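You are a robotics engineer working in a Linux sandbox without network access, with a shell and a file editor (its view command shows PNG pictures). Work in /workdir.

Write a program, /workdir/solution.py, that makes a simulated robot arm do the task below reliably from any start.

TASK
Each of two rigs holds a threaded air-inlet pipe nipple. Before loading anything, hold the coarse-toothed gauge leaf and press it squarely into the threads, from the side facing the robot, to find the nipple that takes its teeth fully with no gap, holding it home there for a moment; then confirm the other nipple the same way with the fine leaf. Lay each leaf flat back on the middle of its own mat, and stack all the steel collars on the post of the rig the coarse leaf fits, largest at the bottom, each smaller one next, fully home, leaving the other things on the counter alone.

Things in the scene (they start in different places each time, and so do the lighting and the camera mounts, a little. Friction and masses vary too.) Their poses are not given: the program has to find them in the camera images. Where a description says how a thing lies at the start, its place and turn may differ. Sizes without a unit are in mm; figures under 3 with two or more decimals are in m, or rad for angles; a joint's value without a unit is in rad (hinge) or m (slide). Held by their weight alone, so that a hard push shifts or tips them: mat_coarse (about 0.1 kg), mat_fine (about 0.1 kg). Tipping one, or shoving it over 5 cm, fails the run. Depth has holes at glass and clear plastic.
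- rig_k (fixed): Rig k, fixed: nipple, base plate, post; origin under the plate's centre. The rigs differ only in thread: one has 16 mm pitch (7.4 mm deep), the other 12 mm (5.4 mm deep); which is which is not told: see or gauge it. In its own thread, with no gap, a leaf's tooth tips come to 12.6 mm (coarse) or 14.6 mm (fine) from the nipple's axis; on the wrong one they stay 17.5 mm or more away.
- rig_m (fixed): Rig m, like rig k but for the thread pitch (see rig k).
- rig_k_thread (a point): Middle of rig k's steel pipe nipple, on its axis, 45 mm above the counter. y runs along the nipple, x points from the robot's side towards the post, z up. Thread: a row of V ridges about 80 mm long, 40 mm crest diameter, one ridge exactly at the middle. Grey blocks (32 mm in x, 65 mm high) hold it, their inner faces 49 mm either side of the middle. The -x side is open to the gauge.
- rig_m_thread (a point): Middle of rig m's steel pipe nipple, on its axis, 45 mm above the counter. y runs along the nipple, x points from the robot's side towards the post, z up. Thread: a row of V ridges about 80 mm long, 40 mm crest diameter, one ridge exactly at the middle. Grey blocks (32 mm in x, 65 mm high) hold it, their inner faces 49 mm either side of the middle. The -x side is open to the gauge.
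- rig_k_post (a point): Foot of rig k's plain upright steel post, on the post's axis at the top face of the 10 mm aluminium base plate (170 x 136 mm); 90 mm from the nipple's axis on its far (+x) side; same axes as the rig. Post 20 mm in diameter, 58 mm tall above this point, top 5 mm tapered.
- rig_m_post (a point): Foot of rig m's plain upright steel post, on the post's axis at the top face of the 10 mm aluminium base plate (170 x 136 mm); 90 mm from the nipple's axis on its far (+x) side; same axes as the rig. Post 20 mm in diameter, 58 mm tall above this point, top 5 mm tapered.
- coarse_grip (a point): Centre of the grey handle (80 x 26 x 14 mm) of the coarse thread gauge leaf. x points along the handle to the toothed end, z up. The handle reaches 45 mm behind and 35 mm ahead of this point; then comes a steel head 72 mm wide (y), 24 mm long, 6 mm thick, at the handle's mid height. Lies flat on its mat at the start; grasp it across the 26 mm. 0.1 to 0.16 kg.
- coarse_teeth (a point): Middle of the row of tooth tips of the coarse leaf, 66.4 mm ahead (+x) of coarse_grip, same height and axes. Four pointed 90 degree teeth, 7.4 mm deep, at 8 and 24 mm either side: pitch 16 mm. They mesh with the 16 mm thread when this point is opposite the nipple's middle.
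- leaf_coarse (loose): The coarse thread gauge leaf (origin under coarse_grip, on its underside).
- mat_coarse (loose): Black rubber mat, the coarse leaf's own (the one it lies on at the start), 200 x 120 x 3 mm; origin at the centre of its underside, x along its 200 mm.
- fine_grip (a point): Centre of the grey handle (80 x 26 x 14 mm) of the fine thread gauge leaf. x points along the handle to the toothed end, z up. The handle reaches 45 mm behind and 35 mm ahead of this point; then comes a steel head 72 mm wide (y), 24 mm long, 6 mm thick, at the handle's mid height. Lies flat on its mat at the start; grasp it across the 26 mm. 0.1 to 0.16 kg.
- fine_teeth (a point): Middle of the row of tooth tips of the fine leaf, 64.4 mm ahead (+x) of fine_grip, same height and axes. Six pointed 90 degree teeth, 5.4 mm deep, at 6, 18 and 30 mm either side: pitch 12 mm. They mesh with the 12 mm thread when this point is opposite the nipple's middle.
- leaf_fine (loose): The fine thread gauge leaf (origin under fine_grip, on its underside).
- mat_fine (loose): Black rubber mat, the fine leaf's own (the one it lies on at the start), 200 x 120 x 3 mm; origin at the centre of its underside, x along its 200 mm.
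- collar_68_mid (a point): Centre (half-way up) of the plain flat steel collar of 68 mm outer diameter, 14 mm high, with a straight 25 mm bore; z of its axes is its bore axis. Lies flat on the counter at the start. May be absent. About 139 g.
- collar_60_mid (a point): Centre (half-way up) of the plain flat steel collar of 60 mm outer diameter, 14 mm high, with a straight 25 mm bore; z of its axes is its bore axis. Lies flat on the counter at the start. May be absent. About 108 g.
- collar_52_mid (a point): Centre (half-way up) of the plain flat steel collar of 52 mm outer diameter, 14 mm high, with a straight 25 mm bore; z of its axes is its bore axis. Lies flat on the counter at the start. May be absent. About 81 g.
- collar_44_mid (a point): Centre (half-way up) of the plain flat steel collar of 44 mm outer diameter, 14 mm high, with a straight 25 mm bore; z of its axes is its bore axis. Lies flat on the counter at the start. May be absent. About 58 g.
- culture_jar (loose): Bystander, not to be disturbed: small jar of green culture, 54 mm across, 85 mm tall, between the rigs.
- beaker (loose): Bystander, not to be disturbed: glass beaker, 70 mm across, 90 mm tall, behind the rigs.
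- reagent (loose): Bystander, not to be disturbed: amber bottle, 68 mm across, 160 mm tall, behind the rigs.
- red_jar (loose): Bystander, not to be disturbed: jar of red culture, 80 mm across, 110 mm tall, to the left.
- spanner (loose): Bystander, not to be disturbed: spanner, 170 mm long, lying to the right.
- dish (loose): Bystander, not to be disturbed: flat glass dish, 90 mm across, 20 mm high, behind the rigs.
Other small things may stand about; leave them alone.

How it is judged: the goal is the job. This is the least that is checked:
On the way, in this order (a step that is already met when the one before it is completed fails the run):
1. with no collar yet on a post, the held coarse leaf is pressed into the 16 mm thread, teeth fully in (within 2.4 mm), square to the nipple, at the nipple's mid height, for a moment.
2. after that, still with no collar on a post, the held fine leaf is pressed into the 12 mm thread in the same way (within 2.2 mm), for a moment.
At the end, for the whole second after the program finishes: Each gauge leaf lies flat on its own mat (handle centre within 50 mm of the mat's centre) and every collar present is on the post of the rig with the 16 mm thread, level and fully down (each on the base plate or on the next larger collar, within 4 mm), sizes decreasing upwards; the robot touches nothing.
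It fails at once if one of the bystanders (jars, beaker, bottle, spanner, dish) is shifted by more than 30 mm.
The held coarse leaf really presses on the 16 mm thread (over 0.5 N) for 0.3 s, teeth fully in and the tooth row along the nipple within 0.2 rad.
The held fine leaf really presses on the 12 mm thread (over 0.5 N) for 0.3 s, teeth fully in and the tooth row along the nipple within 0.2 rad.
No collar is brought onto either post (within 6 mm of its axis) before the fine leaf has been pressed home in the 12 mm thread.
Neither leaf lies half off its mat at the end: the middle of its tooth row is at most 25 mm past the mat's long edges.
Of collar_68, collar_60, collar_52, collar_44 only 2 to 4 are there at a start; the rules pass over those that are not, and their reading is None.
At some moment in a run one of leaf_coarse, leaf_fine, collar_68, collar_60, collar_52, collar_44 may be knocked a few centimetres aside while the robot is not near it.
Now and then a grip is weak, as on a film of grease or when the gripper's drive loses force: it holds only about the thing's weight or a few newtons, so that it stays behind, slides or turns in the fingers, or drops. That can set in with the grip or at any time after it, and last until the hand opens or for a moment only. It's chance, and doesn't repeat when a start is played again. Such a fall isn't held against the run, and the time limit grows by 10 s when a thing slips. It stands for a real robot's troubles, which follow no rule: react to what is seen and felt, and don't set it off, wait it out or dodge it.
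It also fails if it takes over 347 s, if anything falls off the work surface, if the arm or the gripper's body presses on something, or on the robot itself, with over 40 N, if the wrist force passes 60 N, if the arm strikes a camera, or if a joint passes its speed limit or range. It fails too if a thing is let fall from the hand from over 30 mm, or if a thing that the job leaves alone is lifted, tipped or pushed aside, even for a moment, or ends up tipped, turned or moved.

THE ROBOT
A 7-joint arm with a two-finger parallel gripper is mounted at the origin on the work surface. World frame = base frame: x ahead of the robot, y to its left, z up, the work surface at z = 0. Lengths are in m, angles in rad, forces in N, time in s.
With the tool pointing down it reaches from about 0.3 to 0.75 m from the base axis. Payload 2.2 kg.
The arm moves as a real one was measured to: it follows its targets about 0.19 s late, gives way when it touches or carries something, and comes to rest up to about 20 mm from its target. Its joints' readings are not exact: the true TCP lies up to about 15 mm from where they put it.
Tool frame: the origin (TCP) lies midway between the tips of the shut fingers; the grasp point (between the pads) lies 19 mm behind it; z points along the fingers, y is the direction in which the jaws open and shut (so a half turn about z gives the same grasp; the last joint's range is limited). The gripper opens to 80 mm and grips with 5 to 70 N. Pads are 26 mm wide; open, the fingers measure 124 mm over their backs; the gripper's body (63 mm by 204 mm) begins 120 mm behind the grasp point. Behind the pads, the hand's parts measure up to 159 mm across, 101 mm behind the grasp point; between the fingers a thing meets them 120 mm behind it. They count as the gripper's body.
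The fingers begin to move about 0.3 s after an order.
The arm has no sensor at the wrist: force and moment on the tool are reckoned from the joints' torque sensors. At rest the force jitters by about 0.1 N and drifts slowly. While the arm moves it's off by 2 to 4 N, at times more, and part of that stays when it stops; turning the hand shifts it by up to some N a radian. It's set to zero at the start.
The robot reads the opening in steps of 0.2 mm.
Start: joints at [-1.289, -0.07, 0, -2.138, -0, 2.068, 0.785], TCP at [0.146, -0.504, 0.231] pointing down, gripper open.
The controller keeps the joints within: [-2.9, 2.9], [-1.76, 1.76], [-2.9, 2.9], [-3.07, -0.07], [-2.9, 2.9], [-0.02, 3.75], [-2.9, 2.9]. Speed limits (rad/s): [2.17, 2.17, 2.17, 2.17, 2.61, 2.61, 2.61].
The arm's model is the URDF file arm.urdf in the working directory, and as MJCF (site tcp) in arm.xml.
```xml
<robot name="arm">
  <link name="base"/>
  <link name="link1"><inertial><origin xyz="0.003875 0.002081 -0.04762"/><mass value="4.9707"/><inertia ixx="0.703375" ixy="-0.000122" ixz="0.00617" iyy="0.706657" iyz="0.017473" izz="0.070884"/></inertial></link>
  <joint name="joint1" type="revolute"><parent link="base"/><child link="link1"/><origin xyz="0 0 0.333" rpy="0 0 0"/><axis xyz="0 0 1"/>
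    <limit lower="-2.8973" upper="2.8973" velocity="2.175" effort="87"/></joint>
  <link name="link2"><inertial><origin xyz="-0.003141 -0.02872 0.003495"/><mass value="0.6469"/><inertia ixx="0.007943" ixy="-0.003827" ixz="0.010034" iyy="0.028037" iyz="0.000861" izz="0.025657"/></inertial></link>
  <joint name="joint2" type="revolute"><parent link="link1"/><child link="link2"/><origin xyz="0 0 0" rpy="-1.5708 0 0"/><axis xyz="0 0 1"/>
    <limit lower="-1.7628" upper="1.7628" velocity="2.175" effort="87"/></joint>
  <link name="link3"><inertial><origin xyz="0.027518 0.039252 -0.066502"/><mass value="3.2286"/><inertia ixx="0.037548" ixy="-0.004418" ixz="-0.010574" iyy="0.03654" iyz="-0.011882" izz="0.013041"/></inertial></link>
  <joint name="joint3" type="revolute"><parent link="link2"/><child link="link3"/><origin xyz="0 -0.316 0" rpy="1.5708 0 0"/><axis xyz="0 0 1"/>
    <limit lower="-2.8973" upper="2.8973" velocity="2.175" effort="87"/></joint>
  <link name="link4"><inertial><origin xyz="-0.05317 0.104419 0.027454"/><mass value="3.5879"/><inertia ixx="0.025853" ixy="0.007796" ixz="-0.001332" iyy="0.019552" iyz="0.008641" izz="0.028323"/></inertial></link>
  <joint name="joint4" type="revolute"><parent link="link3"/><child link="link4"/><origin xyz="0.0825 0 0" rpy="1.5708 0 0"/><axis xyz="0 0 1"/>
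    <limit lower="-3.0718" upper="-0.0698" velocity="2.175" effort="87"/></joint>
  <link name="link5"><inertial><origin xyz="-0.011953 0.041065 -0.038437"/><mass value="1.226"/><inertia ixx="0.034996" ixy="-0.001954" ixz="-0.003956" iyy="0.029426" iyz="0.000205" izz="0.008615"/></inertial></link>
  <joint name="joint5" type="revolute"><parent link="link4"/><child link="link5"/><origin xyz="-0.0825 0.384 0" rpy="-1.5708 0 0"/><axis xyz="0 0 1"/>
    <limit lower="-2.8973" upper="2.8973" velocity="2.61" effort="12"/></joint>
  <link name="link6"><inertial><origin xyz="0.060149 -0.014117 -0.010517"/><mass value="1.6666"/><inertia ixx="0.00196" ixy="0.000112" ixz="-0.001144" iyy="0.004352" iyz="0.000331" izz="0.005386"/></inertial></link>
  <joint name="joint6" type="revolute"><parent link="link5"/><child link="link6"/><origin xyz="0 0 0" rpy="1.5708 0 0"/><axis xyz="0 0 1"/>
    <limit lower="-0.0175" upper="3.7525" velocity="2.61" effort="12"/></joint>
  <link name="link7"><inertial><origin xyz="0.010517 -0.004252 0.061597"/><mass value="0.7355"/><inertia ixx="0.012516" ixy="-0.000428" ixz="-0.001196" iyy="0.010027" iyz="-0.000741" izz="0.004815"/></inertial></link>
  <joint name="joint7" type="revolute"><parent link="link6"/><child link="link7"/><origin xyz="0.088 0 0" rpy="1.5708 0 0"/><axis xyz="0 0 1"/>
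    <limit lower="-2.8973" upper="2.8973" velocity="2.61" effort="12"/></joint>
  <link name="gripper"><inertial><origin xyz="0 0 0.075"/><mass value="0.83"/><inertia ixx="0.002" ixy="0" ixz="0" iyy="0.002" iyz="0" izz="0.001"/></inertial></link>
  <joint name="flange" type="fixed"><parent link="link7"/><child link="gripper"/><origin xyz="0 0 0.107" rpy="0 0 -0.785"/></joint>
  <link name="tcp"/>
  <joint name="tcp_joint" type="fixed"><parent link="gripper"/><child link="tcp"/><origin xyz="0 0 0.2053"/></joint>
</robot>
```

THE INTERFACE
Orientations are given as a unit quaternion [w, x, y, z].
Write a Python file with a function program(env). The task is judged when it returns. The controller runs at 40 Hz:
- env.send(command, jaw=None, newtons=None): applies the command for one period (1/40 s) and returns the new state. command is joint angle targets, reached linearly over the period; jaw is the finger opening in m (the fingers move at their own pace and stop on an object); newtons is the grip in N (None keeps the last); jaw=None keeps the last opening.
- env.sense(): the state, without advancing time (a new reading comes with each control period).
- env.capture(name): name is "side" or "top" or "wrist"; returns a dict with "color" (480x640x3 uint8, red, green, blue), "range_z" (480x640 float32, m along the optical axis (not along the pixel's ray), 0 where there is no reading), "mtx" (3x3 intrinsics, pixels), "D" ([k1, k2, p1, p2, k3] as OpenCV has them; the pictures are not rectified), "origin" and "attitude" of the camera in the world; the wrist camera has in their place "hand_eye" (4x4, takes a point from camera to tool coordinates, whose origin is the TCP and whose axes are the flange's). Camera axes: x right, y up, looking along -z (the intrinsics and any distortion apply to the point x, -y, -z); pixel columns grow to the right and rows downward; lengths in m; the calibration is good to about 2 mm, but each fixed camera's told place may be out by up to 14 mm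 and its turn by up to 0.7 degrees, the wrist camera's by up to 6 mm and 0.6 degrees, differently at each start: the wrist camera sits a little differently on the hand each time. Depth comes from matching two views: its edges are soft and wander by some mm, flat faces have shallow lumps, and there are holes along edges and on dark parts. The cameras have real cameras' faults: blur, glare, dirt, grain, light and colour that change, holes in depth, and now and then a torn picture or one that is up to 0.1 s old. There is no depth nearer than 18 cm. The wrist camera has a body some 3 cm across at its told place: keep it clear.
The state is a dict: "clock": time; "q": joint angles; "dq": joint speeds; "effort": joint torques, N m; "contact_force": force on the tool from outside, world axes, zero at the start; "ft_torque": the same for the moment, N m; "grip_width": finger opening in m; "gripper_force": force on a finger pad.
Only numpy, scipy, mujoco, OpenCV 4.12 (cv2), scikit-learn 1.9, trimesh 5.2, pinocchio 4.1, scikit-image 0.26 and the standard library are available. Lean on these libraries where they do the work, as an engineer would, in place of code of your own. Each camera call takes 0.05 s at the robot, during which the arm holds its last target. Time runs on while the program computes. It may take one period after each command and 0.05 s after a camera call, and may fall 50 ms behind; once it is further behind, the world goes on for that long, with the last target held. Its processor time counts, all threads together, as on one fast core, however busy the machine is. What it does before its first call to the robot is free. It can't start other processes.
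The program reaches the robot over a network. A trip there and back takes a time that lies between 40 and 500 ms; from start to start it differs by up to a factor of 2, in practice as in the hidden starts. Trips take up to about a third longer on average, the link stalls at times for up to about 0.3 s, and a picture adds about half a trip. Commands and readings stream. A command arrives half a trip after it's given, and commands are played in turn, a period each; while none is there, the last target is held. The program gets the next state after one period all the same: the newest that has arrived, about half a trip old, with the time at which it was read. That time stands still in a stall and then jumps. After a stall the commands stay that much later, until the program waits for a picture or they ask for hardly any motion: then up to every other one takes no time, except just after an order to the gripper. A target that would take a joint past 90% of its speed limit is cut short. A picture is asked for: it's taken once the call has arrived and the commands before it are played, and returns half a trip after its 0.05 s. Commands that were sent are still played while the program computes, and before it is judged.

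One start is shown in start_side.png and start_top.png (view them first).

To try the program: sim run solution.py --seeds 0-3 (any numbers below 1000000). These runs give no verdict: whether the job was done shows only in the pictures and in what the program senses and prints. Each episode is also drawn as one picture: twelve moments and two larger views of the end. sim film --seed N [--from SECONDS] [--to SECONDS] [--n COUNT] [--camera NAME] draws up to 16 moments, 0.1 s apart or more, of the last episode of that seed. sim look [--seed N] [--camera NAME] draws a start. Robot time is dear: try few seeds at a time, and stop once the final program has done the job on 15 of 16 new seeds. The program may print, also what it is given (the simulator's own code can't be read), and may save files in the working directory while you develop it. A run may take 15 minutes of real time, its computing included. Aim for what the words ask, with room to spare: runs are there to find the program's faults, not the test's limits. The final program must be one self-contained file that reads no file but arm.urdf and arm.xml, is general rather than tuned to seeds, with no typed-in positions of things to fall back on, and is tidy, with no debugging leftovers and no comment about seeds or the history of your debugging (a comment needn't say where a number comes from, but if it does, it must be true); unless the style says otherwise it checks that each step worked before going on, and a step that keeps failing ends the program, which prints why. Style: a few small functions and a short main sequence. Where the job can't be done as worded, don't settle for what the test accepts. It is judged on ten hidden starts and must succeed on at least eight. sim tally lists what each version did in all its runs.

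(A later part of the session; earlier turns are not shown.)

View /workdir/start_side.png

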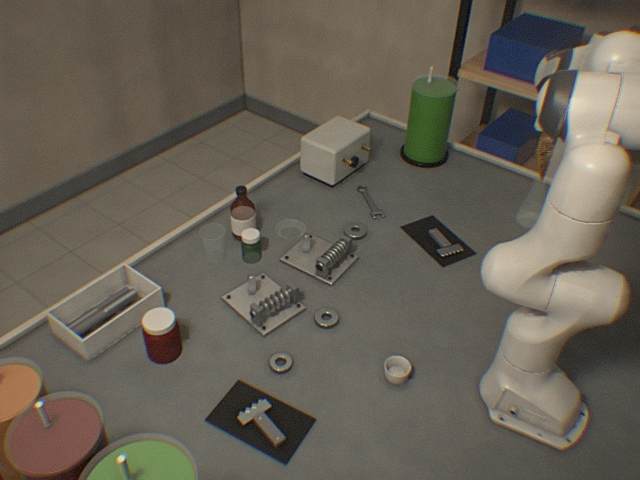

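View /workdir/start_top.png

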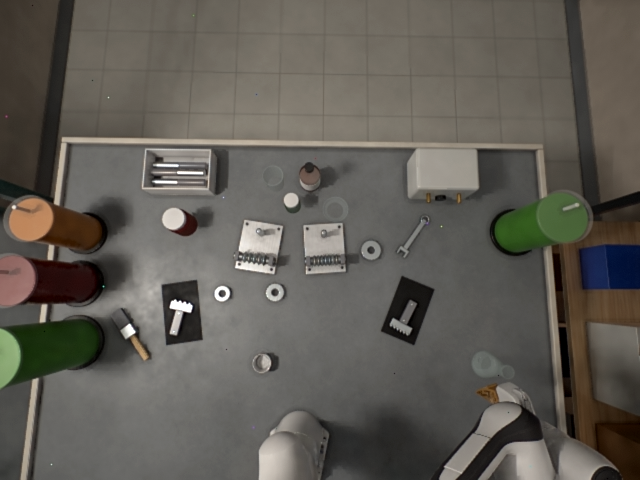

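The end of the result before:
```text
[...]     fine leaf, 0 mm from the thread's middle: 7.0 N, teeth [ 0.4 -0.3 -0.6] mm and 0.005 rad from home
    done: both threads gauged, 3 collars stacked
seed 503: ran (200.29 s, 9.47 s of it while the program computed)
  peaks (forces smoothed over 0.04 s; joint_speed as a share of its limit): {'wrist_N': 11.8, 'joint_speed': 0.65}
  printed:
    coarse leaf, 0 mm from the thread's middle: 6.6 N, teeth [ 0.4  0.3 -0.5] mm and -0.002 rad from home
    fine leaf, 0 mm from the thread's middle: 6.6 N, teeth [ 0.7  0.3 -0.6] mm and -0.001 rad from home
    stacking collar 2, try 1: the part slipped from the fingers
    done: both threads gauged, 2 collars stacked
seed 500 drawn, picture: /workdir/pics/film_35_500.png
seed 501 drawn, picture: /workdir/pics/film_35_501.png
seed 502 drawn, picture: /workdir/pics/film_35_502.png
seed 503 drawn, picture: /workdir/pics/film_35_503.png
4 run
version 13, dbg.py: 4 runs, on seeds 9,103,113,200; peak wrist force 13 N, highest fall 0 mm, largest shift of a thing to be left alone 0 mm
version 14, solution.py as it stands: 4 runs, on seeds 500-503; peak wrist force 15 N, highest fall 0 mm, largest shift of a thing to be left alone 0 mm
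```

```bash
cd /workdir && cat > ends.py <<'E'
import cv2,sys,glob,os,numpy as np
o=[]
for s in sys.argv[1:]:
    im=cv2.imread(max(glob.glob(f'pics/film_*_{s}.png'),key=os.path.getmtime))
    t=im[675:,600:][100:330,110:450]; t=cv2.resize(t,None,fx=2.4,fy=2.4,interpolation=cv2.INTER_CUBIC); cv2.putText(t,s,(10,30),0,1,(0,255,255),2); o.append(t)
cv2.imwrite('m.png',np.vstack([np.hstack(o[i:i+2]) for i in range(0,len(o),2)]))
E
python ends.py 500 501 502 503; cp m.png m1.png; sim run solution.py --seeds 504-507; sim tally | tail -1; python ends.py 504 505 506 507
```

View /workdir/m1.png

View /workdir/m.png

```text
seed 504: ran (255.77 s, 10.38 s of it while the program computed)
  peaks (forces smoothed over 0.04 s; joint_speed as a share of its limit): {'wrist_N': 15.47, 'joint_speed': 0.68}
  printed:
    coarse leaf, 0 mm from the thread's middle: 7.3 N, teeth [ 0.9  0.4 -0.8] mm and -0.006 rad from home
    fine leaf, 0 mm from the thread's middle: 8.6 N, teeth [ 0.3  0.6 -0.4] mm and -0.006 rad from home
    done: both threads gauged, 4 collars stacked
seed 505: ran (222.85 s, 9.26 s of it while the program computed)
  peaks (forces smoothed over 0.04 s; joint_speed as a share of its limit): {'wrist_N': 11.66, 'joint_speed': 0.67}
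  printed:
    coarse leaf, 0 mm from the thread's middle: 6.9 N, teeth [ 0.6  0.1 -0.9] mm and 0.003 rad from home
    fine leaf, 0 mm from the thread's middle: 5.4 N, teeth [ 0.3  0.8 -1.4] mm and -0.006 rad from home
    done: both threads gauged, 4 collars stacked
seed 506: ran (194.49 s, 9.15 s of it while the program computed)
  peaks (forces smoothed over 0.04 s; joint_speed as a share of its limit): {'wrist_N': 12.89, 'joint_speed': 0.71}
  printed:
    coarse leaf, 0 mm from the thread's middle: 7.0 N, teeth [ 1.   0.1 -0.5] mm and 0.000 rad from home
    fine leaf, 0 mm from the thread's middle: 5.8 N, teeth [ 0.8 -0.1 -0.5] mm and 0.002 rad from home
    done: both threads gauged, 3 collars stacked
seed 507: ran (186.56 s, 8.74 s of it while the program computed)
  peaks (forces smoothed over 0.04 s; joint_speed as a share of its limit): {'wrist_N': 14.27, 'joint_speed': 0.67}
  printed:
    coarse leaf, 0 mm from the thread's middle: 7.9 N, teeth [ 0.5 -0.1 -0.6] mm and 0.001 rad from home
    fine leaf, 0 mm from the thread's middle: 7.0 N, teeth [ 0.4  0.5 -0.7] mm and 0.000 rad from home
    done: both threads gauged, 3 collars stacked
seed 504 drawn, picture: /workdir/pics/film_39_504.png
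seed 505 drawn, picture: /workdir/pics/film_39_505.png
seed 506 drawn, picture: /workdir/pics/film_39_506.png
seed 507 drawn, picture: /workdir/pics/film_39_507.png
4 run
version 14, solution.py as it stands: 8 runs, on seeds 500-507; peak wrist force 16 N, highest fall 0 mm, largest shift of a thing to be left alone 0 mm
```

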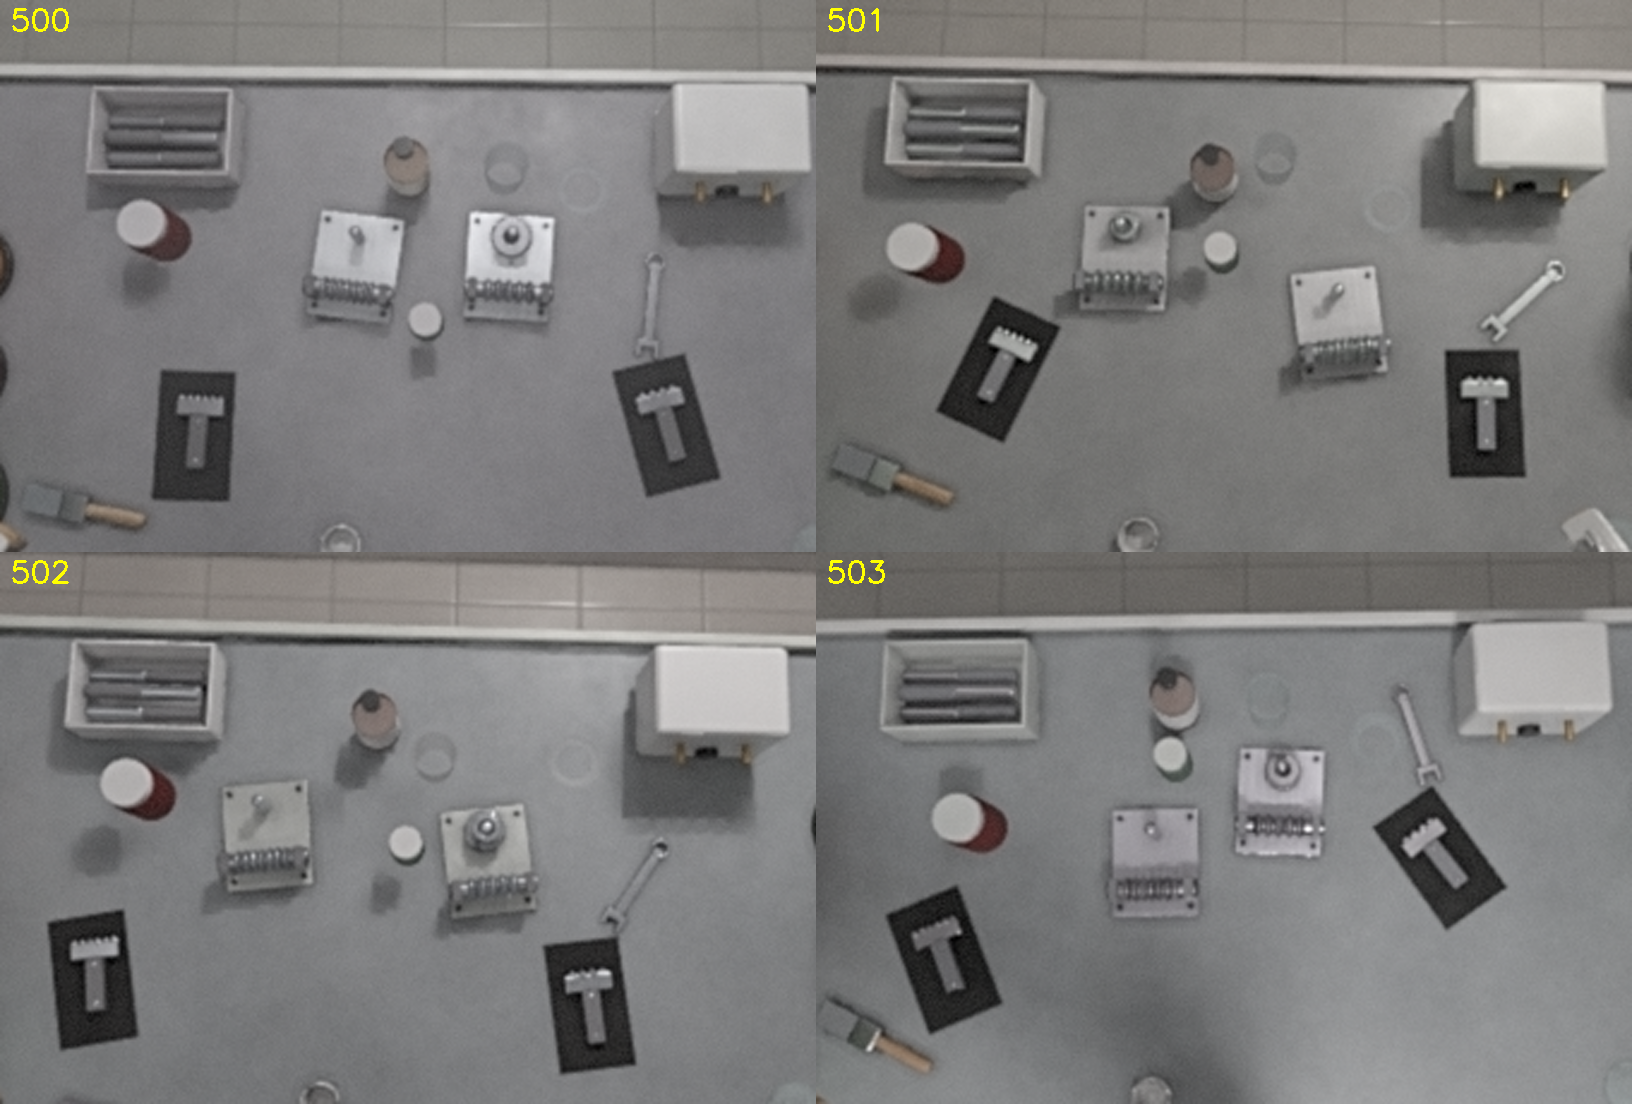

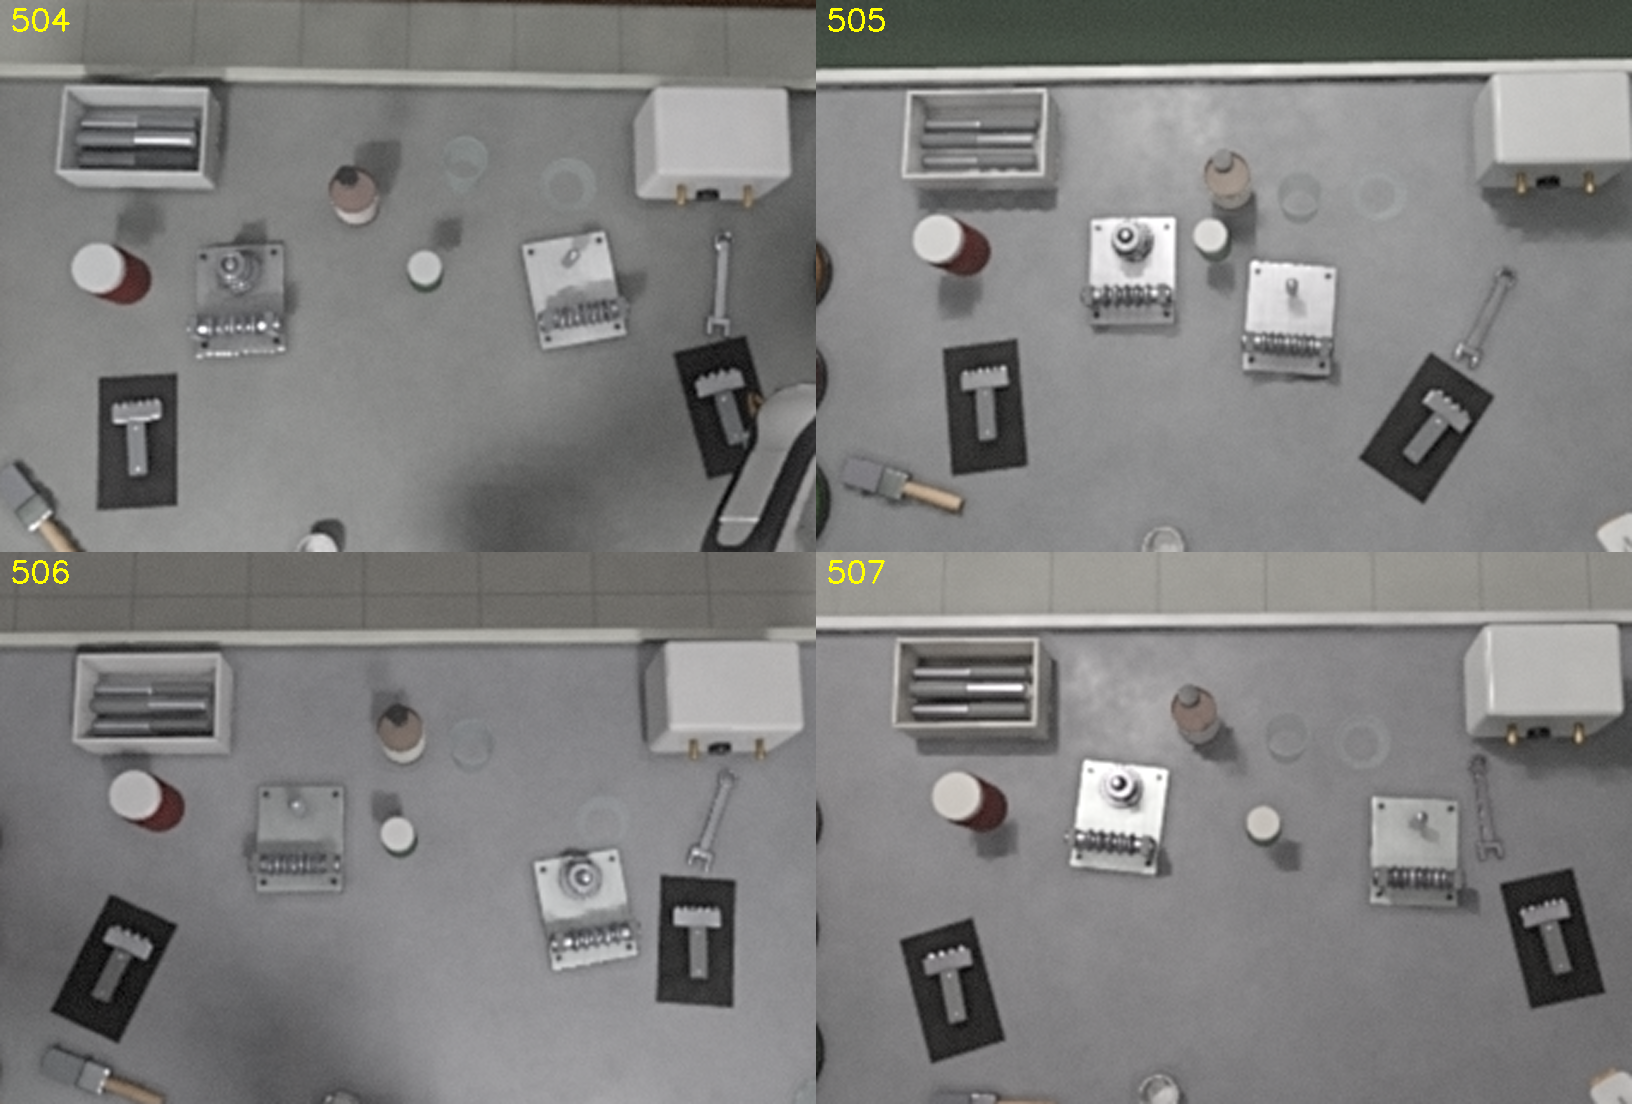

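```bash
cd /workdir && sim run solution.py --seeds 508-511; sim tally | tail -1; python ends.py 508 509 510 511
```

View /workdir/m.png

```text
seed 508: ran (219.33 s, 8.01 s of it while the program computed)
  peaks (forces smoothed over 0.04 s; joint_speed as a share of its limit): {'wrist_N': 10.86, 'joint_speed': 0.69}
  printed:
    coarse leaf, 0 mm from the thread's middle: 5.3 N, teeth [ 0.5  0.6 -0.8] mm and -0.001 rad from home
    fine leaf, 0 mm from the thread's middle: 6.6 N, teeth [ 0.5  0.3 -1.3] mm and 0.001 rad from home
    done: both threads gauged, 4 collars stacked
seed 509: ran (230.07 s, 8.07 s of it while the program computed)
  peaks (forces smoothed over 0.04 s; joint_speed as a share of its limit): {'wrist_N': 11.63, 'joint_speed': 0.64}
  printed:
    coarse leaf, 0 mm from the thread's middle: 7.4 N, teeth [ 0.7 -0.2 -0.7] mm and 0.001 rad from home
    fine leaf, 0 mm from the thread's middle: 6.0 N, teeth [ 0.5  0.3 -1.2] mm and -0.003 rad from home
    done: both threads gauged, 4 collars stacked
seed 510: ran (201.62 s, 7.33 s of it while the program computed)
  peaks (forces smoothed over 0.04 s; joint_speed as a share of its limit): {'wrist_N': 12.63, 'joint_speed': 0.72}
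  printed:
    coarse leaf, 0 mm from the thread's middle: 7.5 N, teeth [ 0.5  0.2 -0.6] mm and -0.006 rad from home
    fine leaf, 0 mm from the thread's middle: 7.3 N, teeth [ 0.4  0.4 -0.2] mm and -0.004 rad from home
    done: both threads gauged, 3 collars stacked
seed 511: ran (186.65 s, 7.52 s of it while the program computed)
  peaks (forces smoothed over 0.04 s; joint_speed as a share of its limit): {'wrist_N': 13.61, 'joint_speed': 0.67}
  printed:
    coarse leaf, 0 mm from the thread's middle: 8.0 N, teeth [ 0.6  0.1 -0.7] mm and -0.004 rad from home
    fine leaf, 0 mm from the thread's middle: 7.4 N, teeth [ 0.3  0.4 -1.1] mm and -0.004 rad from home
    done: both threads gauged, 3 collars stacked
seed 508 drawn, picture: /workdir/pics/film_43_508.png
seed 509 drawn, picture: /workdir/pics/film_43_509.png
seed 510 drawn, picture: /workdir/pics/film_43_510.png
seed 511 drawn, picture: /workdir/pics/film_43_511.png
4 run
version 14, solution.py as it stands: 12 runs, on seeds 500-511; peak wrist force 16 N, highest fall 0 mm, largest shift of a thing to be left alone 0 mm
```

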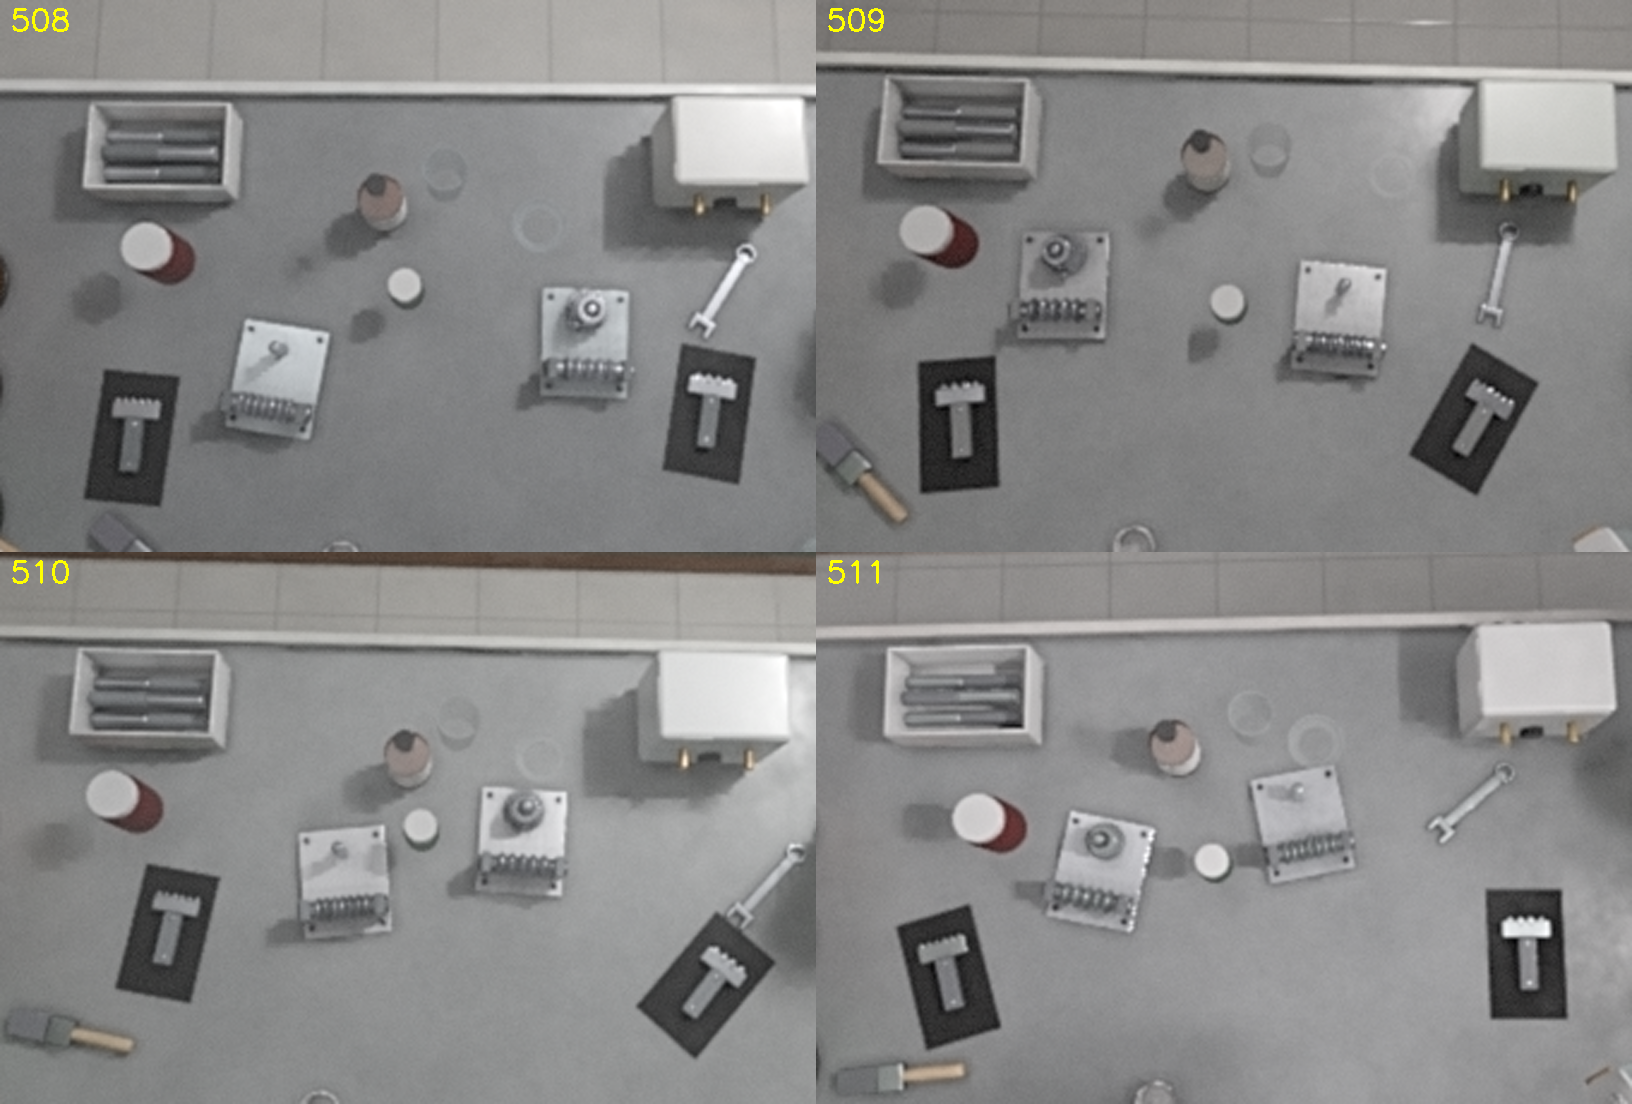

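```bash
cd /workdir && sim run solution.py --seeds 512-515; sim tally | tail -1; python ends.py 512 513 514 515
```

View /workdir/m.png

```text
seed 512: ran (261.07 s, 10.11 s of it while the program computed)
  peaks (forces smoothed over 0.04 s; joint_speed as a share of its limit): {'wrist_N': 12.1, 'joint_speed': 0.71}
  printed:
    gauging the coarse thread, try 1: the part slipped from the fingers
    coarse leaf, 0 mm from the thread's middle: 6.9 N, teeth [ 0.4 -0.3 -1.2] mm and -0.002 rad from home
    fine leaf, 0 mm from the thread's middle: 6.3 N, teeth [ 0.4  0.4 -1.5] mm and 0.001 rad from home
    stacking collar 2, try 1: the part slipped from the fingers
    done: both threads gauged, 4 collars stacked
seed 513: ran (154.09 s, 6.76 s of it while the program computed)
  peaks (forces smoothed over 0.04 s; joint_speed as a share of its limit): {'wrist_N': 14.02, 'joint_speed': 0.73}
  printed:
    coarse leaf, 0 mm from the thread's middle: 7.8 N, teeth [ 0.7  0.3 -0.8] mm and 0.002 rad from home
    fine leaf, 0 mm from the thread's middle: 6.4 N, teeth [ 0.7  0.2 -0.3] mm and -0.000 rad from home
    done: both threads gauged, 2 collars stacked
seed 514: ran (211.91 s, 7.66 s of it while the program computed)
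  peaks (forces smoothed over 0.04 s; joint_speed as a share of its limit): {'wrist_N': 11.52, 'joint_speed': 0.66}
  printed:
    coarse leaf, 0 mm from the thread's middle: 7.2 N, teeth [ 0.3  0.3 -0.8] mm and -0.004 rad from home
    fine leaf, 0 mm from the thread's middle: 6.0 N, teeth [ 0.5  0.3 -2. ] mm and 0.002 rad from home
    done: both threads gauged, 4 collars stacked
seed 515: ran (158.87 s, 6.58 s of it while the program computed)
  peaks (forces smoothed over 0.04 s; joint_speed as a share of its limit): {'wrist_N': 14.85, 'joint_speed': 0.7}
  printed:
    coarse leaf, 0 mm from the thread's middle: 5.8 N, teeth [ 0.4  0.5 -1.5] mm and -0.003 rad from home
    fine leaf, 0 mm from the thread's middle: 5.6 N, teeth [ 0.6  0.5 -0.3] mm and -0.001 rad from home
    done: both threads gauged, 2 collars stacked
seed 512 drawn, picture: /workdir/pics/film_47_512.png
seed 513 drawn, picture: /workdir/pics/film_47_513.png
seed 514 drawn, picture: /workdir/pics/film_47_514.png
seed 515 drawn, picture: /workdir/pics/film_47_515.png
4 run
version 14, solution.py as it stands: 16 runs, on seeds 500-515; peak wrist force 16 N, highest fall 0 mm, largest shift of a thing to be left alone 0 mm
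```

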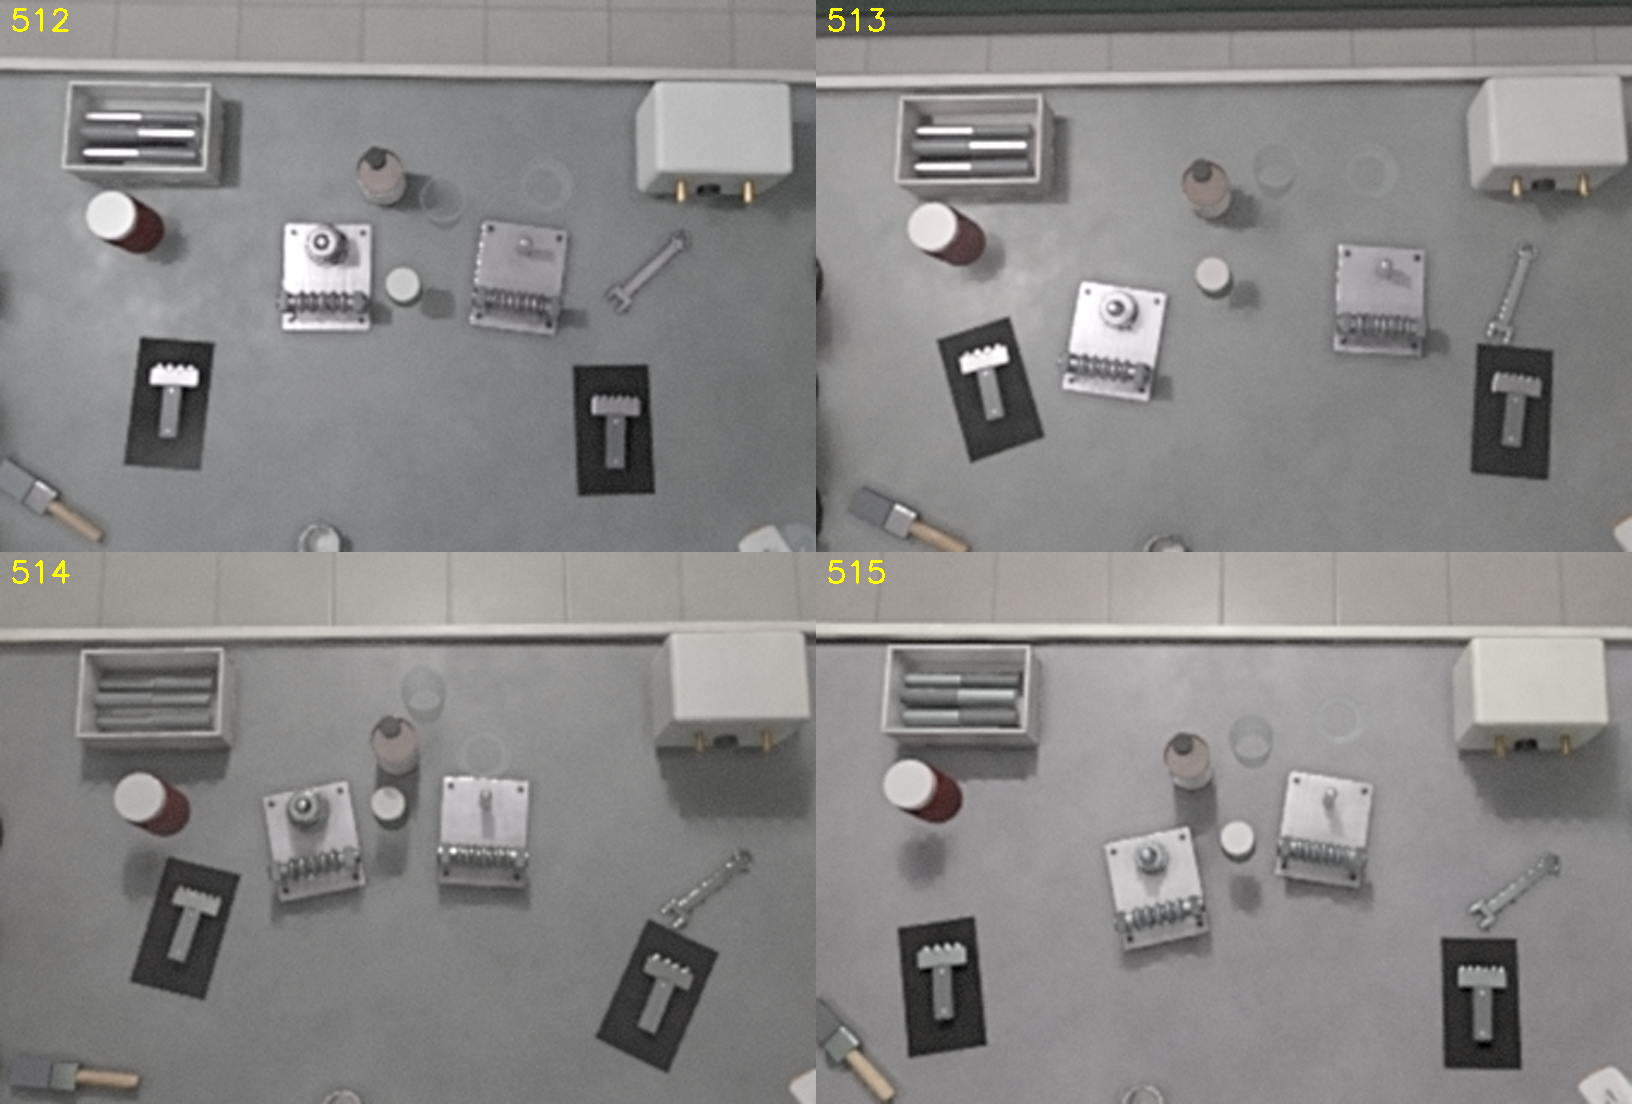

